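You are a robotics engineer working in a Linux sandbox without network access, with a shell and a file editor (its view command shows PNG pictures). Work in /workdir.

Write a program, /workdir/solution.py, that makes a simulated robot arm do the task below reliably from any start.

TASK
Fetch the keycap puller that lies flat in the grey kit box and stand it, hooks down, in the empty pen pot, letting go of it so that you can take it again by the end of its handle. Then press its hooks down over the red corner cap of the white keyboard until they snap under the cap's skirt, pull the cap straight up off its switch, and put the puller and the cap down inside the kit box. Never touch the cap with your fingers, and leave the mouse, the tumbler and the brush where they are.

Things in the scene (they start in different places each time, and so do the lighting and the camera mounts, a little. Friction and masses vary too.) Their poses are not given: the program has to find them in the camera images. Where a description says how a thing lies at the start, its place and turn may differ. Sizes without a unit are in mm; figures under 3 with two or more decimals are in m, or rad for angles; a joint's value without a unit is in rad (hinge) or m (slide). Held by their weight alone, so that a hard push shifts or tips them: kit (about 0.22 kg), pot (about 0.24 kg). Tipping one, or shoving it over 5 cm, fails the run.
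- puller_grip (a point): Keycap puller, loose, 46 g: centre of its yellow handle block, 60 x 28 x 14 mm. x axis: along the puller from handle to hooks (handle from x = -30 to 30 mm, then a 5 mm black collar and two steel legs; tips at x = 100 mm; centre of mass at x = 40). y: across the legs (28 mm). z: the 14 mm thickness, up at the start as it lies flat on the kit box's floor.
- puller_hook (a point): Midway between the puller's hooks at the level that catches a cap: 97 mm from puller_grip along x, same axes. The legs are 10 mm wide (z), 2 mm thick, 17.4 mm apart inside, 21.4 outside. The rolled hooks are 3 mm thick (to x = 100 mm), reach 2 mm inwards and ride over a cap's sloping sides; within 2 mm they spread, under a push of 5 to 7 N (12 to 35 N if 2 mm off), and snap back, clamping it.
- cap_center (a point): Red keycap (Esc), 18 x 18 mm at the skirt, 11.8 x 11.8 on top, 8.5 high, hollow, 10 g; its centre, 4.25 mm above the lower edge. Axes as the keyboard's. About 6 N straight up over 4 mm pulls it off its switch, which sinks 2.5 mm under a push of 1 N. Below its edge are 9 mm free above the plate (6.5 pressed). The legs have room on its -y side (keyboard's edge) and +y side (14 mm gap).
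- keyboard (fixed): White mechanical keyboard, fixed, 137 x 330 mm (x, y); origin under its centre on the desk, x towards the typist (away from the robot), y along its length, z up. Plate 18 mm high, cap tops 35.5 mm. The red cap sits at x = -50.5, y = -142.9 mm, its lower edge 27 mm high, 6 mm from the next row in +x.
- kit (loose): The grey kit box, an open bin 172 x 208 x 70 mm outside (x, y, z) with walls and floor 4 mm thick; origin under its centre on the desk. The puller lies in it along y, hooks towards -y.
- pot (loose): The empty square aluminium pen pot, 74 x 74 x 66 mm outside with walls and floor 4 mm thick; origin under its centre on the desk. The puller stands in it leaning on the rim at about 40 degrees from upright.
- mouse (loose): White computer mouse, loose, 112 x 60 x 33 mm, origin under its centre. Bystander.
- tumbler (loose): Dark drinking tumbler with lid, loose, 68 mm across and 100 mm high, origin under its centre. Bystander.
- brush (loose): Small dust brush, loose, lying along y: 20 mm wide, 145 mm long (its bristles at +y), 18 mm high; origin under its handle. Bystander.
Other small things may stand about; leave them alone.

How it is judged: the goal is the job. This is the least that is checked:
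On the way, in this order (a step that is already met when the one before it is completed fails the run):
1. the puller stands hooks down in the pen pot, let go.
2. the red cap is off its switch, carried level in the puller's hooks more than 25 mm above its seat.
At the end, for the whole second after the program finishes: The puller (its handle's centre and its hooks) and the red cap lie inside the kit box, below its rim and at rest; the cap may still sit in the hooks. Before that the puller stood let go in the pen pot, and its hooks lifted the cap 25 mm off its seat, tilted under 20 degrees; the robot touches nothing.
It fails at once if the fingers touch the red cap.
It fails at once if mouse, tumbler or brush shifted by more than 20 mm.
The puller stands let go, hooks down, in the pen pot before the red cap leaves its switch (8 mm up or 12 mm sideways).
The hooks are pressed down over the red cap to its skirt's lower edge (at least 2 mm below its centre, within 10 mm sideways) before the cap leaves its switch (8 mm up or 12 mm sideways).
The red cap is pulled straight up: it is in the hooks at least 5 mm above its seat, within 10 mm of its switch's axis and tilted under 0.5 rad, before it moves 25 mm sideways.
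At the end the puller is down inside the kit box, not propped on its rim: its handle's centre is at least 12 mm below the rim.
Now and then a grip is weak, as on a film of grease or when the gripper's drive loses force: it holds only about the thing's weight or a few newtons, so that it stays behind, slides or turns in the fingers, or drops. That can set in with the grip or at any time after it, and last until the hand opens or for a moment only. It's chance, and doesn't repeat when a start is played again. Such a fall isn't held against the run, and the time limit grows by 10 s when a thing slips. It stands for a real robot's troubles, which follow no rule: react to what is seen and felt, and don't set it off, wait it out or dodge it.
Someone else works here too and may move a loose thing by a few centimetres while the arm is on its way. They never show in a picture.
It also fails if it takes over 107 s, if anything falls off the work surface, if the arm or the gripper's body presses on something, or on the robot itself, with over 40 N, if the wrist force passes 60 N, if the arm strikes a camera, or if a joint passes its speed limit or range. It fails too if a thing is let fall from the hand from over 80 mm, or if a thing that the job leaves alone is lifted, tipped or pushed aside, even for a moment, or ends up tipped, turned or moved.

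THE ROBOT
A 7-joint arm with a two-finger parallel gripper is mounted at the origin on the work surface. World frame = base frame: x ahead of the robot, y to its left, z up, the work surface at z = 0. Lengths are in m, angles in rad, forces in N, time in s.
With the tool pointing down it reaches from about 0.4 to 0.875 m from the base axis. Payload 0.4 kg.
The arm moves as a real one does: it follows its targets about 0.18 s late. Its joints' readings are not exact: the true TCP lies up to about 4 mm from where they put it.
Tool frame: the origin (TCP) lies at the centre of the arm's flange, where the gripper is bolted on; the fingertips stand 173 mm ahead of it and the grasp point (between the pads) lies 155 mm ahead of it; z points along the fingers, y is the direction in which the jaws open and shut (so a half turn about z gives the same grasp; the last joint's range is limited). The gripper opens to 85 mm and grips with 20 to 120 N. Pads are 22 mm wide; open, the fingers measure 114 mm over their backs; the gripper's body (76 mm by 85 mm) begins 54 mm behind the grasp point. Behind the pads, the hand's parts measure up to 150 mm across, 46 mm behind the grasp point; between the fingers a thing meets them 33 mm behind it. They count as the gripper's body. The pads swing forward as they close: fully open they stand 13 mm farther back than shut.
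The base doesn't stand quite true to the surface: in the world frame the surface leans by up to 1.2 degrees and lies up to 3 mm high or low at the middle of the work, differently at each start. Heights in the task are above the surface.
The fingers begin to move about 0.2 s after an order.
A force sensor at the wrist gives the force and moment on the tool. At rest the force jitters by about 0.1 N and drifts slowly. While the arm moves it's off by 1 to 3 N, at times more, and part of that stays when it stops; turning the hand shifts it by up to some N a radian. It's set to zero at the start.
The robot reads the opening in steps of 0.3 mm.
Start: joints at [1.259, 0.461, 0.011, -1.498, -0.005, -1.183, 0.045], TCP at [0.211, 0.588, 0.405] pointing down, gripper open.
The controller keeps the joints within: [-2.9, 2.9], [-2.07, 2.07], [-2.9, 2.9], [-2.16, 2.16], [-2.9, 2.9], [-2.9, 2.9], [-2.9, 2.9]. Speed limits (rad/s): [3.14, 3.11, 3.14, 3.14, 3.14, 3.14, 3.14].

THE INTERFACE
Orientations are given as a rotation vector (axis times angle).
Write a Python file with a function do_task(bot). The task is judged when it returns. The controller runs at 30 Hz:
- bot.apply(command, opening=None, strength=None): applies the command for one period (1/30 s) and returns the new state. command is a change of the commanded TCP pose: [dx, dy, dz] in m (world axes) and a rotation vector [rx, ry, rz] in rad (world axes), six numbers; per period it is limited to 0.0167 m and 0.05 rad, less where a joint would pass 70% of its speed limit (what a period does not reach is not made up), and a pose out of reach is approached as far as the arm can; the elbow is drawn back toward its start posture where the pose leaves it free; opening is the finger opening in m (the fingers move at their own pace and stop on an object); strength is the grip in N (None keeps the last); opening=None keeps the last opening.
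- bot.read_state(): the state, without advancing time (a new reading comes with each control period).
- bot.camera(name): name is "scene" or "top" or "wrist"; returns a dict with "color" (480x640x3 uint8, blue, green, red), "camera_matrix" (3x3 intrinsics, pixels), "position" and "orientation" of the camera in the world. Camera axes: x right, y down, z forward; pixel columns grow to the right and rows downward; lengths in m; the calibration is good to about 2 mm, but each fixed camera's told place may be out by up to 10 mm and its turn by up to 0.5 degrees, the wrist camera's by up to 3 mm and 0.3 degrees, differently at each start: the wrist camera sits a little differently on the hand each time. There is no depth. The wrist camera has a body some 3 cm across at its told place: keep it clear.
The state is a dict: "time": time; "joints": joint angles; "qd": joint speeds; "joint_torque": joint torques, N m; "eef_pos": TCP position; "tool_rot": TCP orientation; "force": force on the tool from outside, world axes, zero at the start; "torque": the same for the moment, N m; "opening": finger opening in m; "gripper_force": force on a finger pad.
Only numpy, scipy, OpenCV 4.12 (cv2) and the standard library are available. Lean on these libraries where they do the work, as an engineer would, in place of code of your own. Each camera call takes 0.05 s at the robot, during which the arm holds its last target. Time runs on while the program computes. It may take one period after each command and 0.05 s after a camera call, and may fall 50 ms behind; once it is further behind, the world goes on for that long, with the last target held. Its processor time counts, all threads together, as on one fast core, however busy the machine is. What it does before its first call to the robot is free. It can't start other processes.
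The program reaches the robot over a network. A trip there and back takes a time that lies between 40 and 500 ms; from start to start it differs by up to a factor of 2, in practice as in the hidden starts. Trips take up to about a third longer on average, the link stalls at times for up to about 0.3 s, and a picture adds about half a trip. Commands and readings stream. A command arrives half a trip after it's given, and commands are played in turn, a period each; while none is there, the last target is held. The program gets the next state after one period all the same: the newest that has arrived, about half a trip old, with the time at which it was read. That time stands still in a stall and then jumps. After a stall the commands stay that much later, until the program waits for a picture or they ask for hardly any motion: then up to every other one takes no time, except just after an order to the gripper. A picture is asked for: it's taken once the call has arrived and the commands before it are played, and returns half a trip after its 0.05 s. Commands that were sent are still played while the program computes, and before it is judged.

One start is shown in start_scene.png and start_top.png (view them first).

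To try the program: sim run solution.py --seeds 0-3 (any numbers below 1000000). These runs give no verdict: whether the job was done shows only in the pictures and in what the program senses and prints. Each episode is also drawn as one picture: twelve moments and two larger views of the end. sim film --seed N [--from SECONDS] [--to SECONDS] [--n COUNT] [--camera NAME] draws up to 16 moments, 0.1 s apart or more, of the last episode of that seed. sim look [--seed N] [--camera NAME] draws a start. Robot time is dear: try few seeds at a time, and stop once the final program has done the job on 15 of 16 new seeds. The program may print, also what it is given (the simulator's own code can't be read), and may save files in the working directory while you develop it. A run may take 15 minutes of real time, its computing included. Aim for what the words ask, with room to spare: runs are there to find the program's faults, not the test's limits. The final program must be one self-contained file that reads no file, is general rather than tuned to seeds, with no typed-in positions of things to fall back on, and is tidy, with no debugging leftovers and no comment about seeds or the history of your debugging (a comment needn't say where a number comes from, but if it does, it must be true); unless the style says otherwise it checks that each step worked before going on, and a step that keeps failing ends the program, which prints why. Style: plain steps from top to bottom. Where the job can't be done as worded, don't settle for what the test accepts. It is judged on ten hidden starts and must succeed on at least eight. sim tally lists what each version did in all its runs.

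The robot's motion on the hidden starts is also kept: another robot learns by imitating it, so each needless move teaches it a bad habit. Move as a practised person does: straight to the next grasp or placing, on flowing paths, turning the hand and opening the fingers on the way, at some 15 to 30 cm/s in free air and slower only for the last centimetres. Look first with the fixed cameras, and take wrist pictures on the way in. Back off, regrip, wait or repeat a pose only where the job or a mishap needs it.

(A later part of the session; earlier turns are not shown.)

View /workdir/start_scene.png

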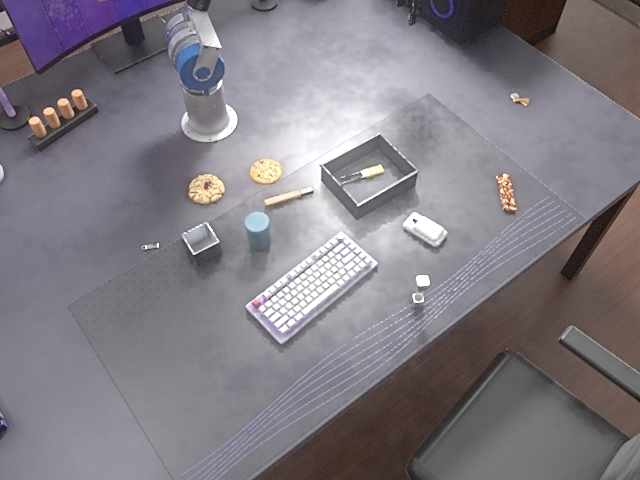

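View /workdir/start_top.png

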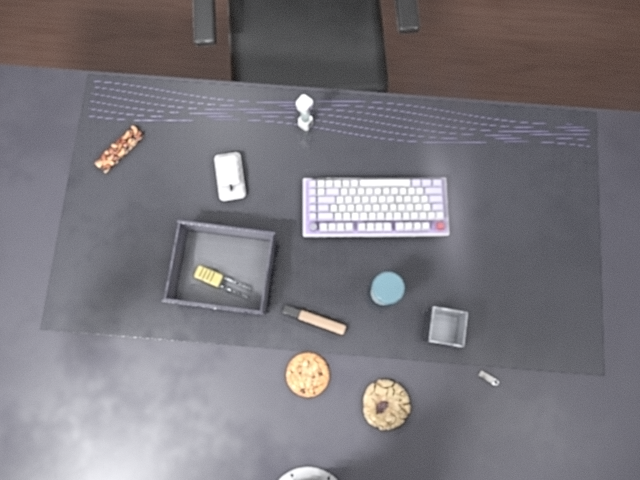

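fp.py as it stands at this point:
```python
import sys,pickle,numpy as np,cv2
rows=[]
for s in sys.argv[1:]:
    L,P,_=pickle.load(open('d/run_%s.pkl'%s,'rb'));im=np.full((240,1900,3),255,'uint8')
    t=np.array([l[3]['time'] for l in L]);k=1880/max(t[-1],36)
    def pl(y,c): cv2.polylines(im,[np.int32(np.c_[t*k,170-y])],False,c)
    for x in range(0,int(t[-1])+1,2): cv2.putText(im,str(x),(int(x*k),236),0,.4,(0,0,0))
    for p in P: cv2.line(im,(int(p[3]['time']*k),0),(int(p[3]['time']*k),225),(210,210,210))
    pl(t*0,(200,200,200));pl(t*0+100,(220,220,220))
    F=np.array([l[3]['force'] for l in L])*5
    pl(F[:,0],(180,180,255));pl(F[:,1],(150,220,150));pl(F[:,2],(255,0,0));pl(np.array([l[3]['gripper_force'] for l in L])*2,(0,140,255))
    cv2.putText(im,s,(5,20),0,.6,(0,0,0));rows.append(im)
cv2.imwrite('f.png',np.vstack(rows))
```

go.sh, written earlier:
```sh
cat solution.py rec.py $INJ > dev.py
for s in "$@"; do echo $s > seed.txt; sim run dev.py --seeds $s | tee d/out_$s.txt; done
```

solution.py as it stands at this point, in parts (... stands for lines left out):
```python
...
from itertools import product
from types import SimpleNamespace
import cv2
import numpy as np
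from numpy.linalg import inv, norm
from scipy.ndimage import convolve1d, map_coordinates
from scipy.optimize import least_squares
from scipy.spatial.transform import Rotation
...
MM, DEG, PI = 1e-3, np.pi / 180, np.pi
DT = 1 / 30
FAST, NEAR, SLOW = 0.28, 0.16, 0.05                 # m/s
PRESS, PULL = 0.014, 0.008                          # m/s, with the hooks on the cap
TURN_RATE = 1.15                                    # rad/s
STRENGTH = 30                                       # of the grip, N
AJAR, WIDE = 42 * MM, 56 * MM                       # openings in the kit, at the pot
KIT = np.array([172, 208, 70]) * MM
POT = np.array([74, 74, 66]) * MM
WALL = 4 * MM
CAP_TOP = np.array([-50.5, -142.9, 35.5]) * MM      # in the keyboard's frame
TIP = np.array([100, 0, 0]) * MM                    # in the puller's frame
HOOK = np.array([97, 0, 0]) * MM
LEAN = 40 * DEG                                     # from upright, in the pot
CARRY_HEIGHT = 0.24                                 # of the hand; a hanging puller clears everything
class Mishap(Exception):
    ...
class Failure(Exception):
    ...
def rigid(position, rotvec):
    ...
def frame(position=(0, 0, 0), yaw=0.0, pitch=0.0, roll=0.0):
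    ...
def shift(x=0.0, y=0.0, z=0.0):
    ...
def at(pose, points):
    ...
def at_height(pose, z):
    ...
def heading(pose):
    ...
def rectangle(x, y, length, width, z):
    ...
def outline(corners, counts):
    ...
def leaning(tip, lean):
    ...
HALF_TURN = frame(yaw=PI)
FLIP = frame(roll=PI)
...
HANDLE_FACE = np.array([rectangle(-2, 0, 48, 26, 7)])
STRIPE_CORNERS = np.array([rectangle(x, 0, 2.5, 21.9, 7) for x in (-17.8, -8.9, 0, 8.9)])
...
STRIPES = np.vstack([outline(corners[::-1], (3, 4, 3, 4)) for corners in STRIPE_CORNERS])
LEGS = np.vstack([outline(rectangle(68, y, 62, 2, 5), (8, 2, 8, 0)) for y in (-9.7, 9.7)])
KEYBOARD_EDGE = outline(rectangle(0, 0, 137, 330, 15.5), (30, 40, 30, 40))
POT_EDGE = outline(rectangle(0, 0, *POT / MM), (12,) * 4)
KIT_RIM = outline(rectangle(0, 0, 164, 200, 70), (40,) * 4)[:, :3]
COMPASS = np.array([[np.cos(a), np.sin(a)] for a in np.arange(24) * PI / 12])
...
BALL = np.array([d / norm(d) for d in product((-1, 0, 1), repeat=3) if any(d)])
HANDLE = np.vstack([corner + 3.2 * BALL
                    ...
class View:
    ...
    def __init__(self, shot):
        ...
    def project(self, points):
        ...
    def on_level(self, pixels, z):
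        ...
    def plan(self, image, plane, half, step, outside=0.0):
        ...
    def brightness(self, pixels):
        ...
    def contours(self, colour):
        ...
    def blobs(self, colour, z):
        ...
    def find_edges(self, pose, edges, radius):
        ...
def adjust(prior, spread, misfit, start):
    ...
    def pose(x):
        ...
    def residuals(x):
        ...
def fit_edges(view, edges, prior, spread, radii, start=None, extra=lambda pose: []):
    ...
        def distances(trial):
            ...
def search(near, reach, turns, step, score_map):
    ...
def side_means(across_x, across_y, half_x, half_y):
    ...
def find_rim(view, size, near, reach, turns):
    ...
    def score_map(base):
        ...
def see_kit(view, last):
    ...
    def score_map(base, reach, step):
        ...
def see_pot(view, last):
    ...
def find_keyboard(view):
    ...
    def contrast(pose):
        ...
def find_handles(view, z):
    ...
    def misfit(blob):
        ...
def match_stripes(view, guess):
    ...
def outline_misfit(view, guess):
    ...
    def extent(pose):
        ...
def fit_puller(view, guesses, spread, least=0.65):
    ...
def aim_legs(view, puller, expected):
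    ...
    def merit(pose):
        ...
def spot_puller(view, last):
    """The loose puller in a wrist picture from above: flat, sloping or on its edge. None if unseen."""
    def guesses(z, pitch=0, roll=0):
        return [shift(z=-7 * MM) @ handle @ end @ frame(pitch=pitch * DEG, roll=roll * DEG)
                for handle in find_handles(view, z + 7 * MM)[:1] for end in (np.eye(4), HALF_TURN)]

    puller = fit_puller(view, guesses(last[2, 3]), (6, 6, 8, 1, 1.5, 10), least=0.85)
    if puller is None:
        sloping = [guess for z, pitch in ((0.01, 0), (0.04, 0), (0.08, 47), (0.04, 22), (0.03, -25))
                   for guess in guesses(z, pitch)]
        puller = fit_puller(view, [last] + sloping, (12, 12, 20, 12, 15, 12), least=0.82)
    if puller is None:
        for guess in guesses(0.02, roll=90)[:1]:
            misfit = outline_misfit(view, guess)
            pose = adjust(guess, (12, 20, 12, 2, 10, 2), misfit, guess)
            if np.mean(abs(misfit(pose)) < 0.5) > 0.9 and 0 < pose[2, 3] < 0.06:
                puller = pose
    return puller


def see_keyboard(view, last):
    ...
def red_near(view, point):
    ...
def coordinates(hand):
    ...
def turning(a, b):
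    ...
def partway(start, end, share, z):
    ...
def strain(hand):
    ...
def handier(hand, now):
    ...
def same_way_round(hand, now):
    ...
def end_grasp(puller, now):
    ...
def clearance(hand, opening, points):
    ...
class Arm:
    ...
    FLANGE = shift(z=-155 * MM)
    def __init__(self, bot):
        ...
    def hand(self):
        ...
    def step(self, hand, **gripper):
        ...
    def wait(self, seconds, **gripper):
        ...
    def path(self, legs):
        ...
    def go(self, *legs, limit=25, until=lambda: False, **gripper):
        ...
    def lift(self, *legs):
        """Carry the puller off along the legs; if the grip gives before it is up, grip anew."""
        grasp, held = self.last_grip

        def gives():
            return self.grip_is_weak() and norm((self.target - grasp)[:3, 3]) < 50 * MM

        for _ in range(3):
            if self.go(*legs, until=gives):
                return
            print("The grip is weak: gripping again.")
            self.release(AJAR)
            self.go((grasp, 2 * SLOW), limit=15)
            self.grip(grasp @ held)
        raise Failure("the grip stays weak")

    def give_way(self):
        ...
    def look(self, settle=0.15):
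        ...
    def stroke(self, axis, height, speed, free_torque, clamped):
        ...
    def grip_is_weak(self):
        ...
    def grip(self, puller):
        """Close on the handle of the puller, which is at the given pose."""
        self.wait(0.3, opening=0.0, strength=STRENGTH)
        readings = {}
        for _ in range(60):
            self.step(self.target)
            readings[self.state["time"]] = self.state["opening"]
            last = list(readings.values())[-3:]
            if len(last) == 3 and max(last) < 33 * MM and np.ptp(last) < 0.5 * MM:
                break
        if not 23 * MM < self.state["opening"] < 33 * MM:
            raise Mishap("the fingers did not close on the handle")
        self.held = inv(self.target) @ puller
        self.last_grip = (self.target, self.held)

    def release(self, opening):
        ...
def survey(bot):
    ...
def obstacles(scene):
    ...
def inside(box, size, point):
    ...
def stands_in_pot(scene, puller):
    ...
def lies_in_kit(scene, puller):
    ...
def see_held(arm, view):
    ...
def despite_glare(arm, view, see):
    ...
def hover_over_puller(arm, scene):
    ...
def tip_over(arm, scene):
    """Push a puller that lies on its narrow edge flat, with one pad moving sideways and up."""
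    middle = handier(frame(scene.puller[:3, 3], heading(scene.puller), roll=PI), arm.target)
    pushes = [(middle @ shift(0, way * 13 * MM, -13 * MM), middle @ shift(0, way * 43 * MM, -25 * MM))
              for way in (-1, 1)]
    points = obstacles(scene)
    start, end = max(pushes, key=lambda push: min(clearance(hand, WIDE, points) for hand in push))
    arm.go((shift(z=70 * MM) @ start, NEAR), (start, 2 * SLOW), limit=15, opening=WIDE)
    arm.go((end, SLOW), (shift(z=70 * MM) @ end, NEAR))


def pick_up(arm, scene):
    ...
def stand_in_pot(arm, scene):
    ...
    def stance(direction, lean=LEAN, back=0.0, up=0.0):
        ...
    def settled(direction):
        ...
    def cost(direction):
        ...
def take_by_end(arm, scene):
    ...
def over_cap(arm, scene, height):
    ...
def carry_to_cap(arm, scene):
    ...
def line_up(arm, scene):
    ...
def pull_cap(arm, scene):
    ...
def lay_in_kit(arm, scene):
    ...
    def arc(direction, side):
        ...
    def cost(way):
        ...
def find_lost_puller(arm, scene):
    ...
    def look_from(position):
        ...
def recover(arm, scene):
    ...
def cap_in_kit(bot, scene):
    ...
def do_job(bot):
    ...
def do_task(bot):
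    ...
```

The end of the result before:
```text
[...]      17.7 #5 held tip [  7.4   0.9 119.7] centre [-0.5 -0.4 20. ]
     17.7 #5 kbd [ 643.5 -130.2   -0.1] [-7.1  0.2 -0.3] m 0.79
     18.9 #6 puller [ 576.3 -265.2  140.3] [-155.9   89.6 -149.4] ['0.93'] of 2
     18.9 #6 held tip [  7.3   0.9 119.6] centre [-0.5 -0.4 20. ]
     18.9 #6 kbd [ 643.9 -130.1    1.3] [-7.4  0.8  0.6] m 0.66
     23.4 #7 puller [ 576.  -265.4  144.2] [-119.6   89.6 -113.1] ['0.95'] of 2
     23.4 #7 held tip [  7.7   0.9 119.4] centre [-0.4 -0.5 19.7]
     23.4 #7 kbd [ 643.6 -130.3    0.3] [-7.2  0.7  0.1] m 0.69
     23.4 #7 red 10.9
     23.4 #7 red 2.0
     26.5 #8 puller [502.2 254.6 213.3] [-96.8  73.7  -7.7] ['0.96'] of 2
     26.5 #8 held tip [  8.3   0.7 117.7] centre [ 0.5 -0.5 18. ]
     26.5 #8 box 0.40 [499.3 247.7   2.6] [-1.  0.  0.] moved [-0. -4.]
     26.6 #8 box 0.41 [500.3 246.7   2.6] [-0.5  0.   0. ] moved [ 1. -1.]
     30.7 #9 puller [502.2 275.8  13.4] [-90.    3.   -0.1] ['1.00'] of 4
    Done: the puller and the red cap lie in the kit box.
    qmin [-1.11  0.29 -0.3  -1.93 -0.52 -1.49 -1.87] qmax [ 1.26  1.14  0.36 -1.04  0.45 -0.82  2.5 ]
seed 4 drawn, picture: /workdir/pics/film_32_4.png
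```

```bash
cd /workdir; python3 - <<'E'
from solution import *
import pickle
np.set_printoptions(precision=1,suppress=True,linewidth=190)
L,P,F=pickle.load(open('keep/b8.pkl','rb'))
for i in(2,3,6,8):
    v=View(P[i][2]);g=shift(z=-.007)@find_handles(v,.025)[0]@frame(roll=PI/2);m=outline_misfit(v,g)
    T=adjust(g,(12,3,12,2,10,2),m,g);print(i,T[:3,3]*1e3,heading(T)/DEG,m(T)*3)
E
python3 fp.py 4 8
```

View /workdir/f.png

```text
2 [550.3 434.4  21.3] 68.58467655482399 [-14.8  -0.9  -0.5  -0.2  -0.9  -1.    0.2  -0.7  -4.8  -8.9 -12.7 -15.   -9.8  -1.2  -0.4  -0.3  -0.5  -0.4   0.   -1.5  -6.1 -10.8 -15.1 -17.4]
3 [565.2 406.1  20.2] 29.216216356597272 [ 0.6 -0.   0.2  0.5 -0.  -0.4 -0.8 -2.  -2.5 -2.3 -1.7 -1.2  0.8  1.3  0.3 -0.1 -0.4 -0.4 -0.4 -1.1 -1.6 -2.  -1.5 -0.5]
6 [564.8 405.6  19.8] 28.98727687919474 [ 0.9  0.9 -0.1 -0.1  0.1 -0.1 -0.3 -1.5 -1.9 -1.5 -1.2 -0.6  0.   1.   2.   1.2  0.1 -0.9 -1.7 -2.4 -2.9 -1.4 -0.8  0. ]
8 [564.8 405.   20.2] 27.867529001728492 [ 0.   0.3  1.2  0.  -0.1 -0.1 -0.1 -0.8 -1.1 -1.6 -1.5 -1.3 -0.8 -0.3  1.2  2.3  0.9 -0.  -0.7 -1.5 -1.9 -3.3 -2.4 -1.3]
```

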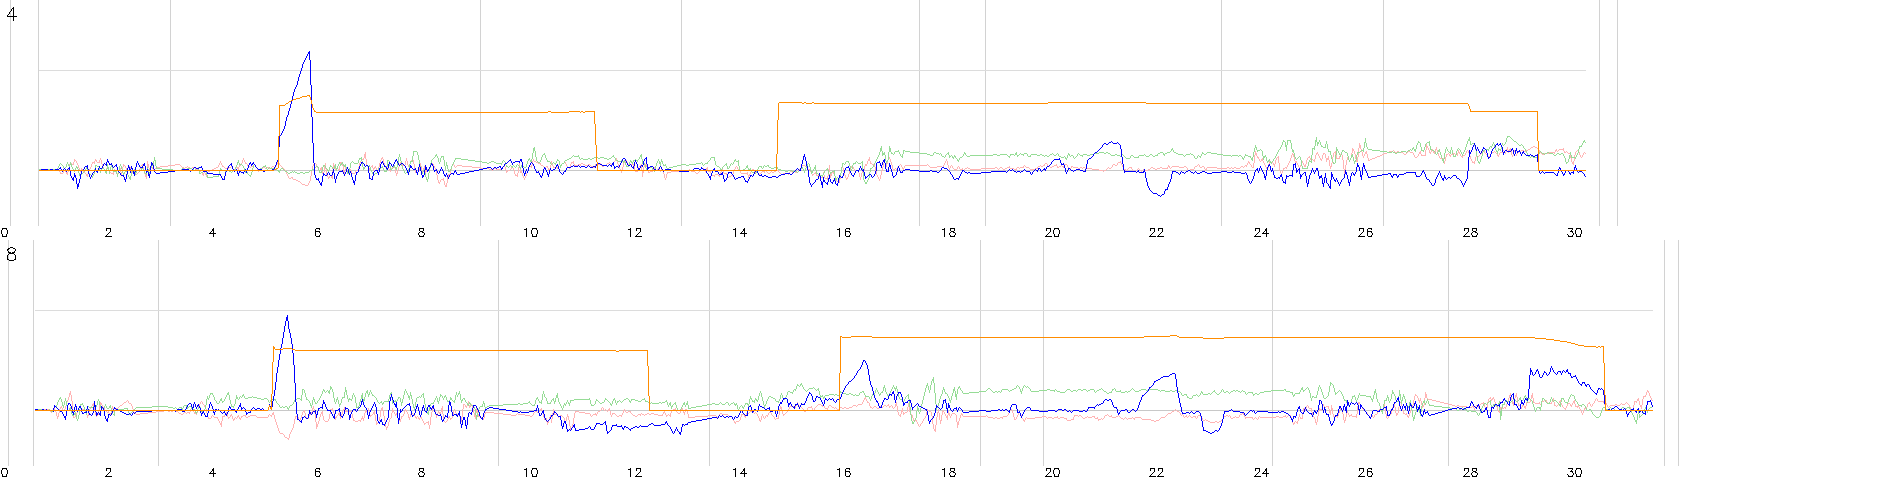

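```bash
cd /workdir; python3 - <<'E'
s=open('solution.py').read()
def rep(a,b,n=1):
    global s
    assert s.count(a)==n,(a,s.count(a))
    s=s.replace(a,b)
rep('''        self.wait(0.3, opening=0.0, strength=STRENGTH)
        readings = {}
        for _ in range(60):
            self.step(self.target)
''','''        grasp, readings = self.target, {}
        self.wait(0.15, opening=0.0, strength=STRENGTH)
        for count in range(60):
            self.step(shift(z=min(0.3 * count, 3) * MM) @ grasp)    # the closing pads push down
''')
rep('''        self.held = inv(self.target) @ puller
        self.last_grip = (self.target, self.held)''','''        self.held = inv(grasp) @ puller
        self.last_grip = (grasp, self.held)''')
rep("self.go(*legs, until=gives)","self.go(*legs, limit=35, until=gives)")
rep("guesses(0.02, roll=90)","guesses(0.018, roll=90)")
rep("(12, 20, 12, 2, 10, 2)","(12, 3, 12, 2, 10, 2)")
rep("if np.mean(abs(misfit(pose)) < 0.5) > 0.9 and 0 < pose[2, 3] < 0.06:","if abs(misfit(pose)).max() < 1.5:")
rep('''    middle = handier(frame(scene.puller[:3, 3], heading(scene.puller), roll=PI), arm.target)
''','''    centre = scene.puller[:3, 3]
    floor = scene.kit[2, 3] + WALL if inside(scene.kit, KIT, centre) else scene.keyboard[2, 3]
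    middle = handier(frame((*centre[:2], floor + 14 * MM), heading(scene.puller), roll=PI), arm.target)
''')
open('solution.py','w').write(s)
E
cat > inj.py <<'E'

_I=dict(n=0,t=None)
_G,_D,_O,_L=[float(x) for x in open('inj.txt').read().split()]
def _inject(s,opening,strength):
    # at grip number _G, _D s after the order, set opening _O for _L s
    k=len(s.log)
    if opening==0.0:
        _I['n']+=1
        if _I['n']==_G: _I['t']=k+int(_D*30)
    elif opening is not None and _I['t'] is not None and k>_I['t']: _I['t']=None
    if _I['t'] is not None:
        if k==_I['t']: _say('INJECT');return _O,strength
        if k==_I['t']+int(_L*30): return 0.0,strength
    return opening,strength
E
echo "1 2.4 0.036 0.45" > inj.txt; INJ=inj.py bash go.sh 2 | grep -v -e box -e kbd; echo "2 11.0 0.036 0.45" > inj.txt; INJ=inj.py bash go.sh 5| grep -v -e box -e kbd
```

```text
seed 2: ran (42.17 s, 1.18 s of it while the program computed)
  peaks (forces smoothed over 0.04 s; joint_speed as a share of its limit): {'wrist_N': 9.03, 'joint_speed': 0.39}; upsets: ['pot was moved 19 mm at 19.1 s']
  printed:
      2.7 #2 puller [468.4 384.8  16.4] [52.7  1.6 -0. ] ['1.00'] of 2
      4.1 #2 grip [466.2 381.9  29. ] [ 52.7   1.6 180. ]
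      4.6 #2 opening 27.0
      6.5 #2 INJECT
    Mishap: the puller slipped out of the fingers.
      8.7 #3 puller None [] of 4
      8.8 #3 puller None [] of 6
     11.0 #5 puller [477.1  69.4  10.1] [126.7   1.9  -0.3] ['1.00'] of 4
     13.4 #7 puller [479.6  68.6   8.6] [126.6   1.8   0.1] ['1.00'] of 4
     14.8 #7 grip [481.8  65.7  21.2] [ 126.6    1.8 -179.9]
     15.3 #7 opening 27.0
     18.3 #8 pot [ 622.4 -325.2   -4.8] [-10.9  -0.    0. ] m 0.85
     18.3 #8 puller [ 619.4 -345.5  213.9] [79.9 21.6 -0.1] ['1.00'] of 2
     18.3 #8 held tip [104.2   1.2  12.9] centre [ 4.2 -0.7 13.6]
     22.1 #9 puller [ 614.5 -364.    78.5] [79.8 44.7  2.8] ['0.93'] of 2
     23.4 #9 grip [ 612.4 -375.9   90.5] [  76.1  -41.2 -177.4]
     24.1 #9 opening 27.3
     27.1 #10 puller [ 553.3 -153.6  165.1] [-166.2   88.3 -160. ] ['0.95'] of 2
     27.1 #10 held tip [ -0.4   0.9 121.7] centre [-4.  -0.2 21.8]
     28.3 #11 puller [ 550.6 -158.3  135.1] [78.8 89.5 85.7] ['0.96'] of 2
     28.3 #11 held tip [ -1.3   1.  121.1] centre [-3.8 -0.2 21.2]
     32.8 #12 puller [ 550.8 -158.9  141.1] [42.4 89.4 49.2] ['0.98'] of 2
     32.8 #12 held tip [ -1.    0.9 121. ] centre [-3.7 -0.2 21.1]
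     32.9 #12 red 10.8
     32.9 #12 red 2.1
     36.1 #13 puller [488.5 410.2 208. ] [ -93.6   79.8 -176.7] ['0.98'] of 2
     36.1 #13 held tip [  0.2   0.8 119.2] centre [-2.6 -0.6 19.3]
     40.6 #14 puller [496.5 435.6  20. ] [-98.6   2.5   0.2] ['1.00'] of 4
    qmin [-0.93  0.21 -0.52 -2.05 -0.65 -1.67 -2.09] qmax [ 1.26  1.01  0.38 -1.01  0.31 -0.54  0.05]
seed 2 drawn, picture: /workdir/pics/film_33_2.png
seed 5: ran (30.38 s, 0.87 s of it while the program computed)
  peaks (forces smoothed over 0.04 s; joint_speed as a share of its limit): {'wrist_N': 4.86, 'joint_speed': 0.56}
  printed:
      3.0 #2 puller [387.7 246.7  15.1] [46.2  1.4  0.2] ['1.00'] of 2
      4.5 #2 grip [385.1 244.   27.7] [  46.2    1.4 -179.8]
      5.1 #2 opening 27.0
      8.4 #3 pot [ 452.  -286.8   -9.1] [-15.1   0.    0. ] m 0.90
      8.4 #3 puller [ 421.  -293.1  214.9] [29.9 21.8  0.1] ['1.00'] of 2
      8.4 #3 held tip [103.3  -0.3  15.4] centre [ 3.3 -0.3 15.2]
     12.2 #4 puller [ 422.  -303.7   72.9] [32.2 44.4  4.8] ['1.00'] of 2
     13.6 #4 grip [ 411.7 -310.2   84.8] [  25.8  -41.4 -175.5]
     14.2 #4 opening 27.6
     16.9 #5 puller [586.3 -94.1 167.6] [-112.3   89.2 -110.9] ['0.88'] of 2
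     16.9 #5 held tip [  5.9   1.4 118.3] centre [-0.4  0.1 18.5]
     18.2 #6 puller [596.7 -99.5 137.6] [71.5 88.  76.1] ['0.86'] of 2
     18.2 #6 held tip [  5.6   1.3 119. ] centre [-0.7  0.1 19.2]
     22.8 #7 puller [594.6 -98.  140.6] [46.4 88.6 50. ] ['0.93'] of 2
     22.8 #7 held tip [  7.1   1.1 118.2] centre [-0.3  0.1 18.5]
     22.8 #7 red 11.4
     22.8 #7 red 2.9
     25.4 #8 puller [415.2 260.8 213.5] [ -89.2   81.5 -173.7] ['1.00'] of 2
     25.4 #8 held tip [  7.1   1.1 117.7] centre [-0.  0. 18.]
     26.0 #8 INJECT
    Mishap: the puller slipped out of the fingers.
     28.4 #9 puller [409.9 303.6  19.8] [-89.6   1.2  -0. ] ['0.96'] of 4
    qmin [-1.16  0.2  -0.48 -2.06 -0.46 -1.43 -2.17] qmax [ 1.26  0.9   0.28 -1.5   0.91 -0.59  0.05]
seed 5 drawn, picture: /workdir/pics/film_34_5.png
```

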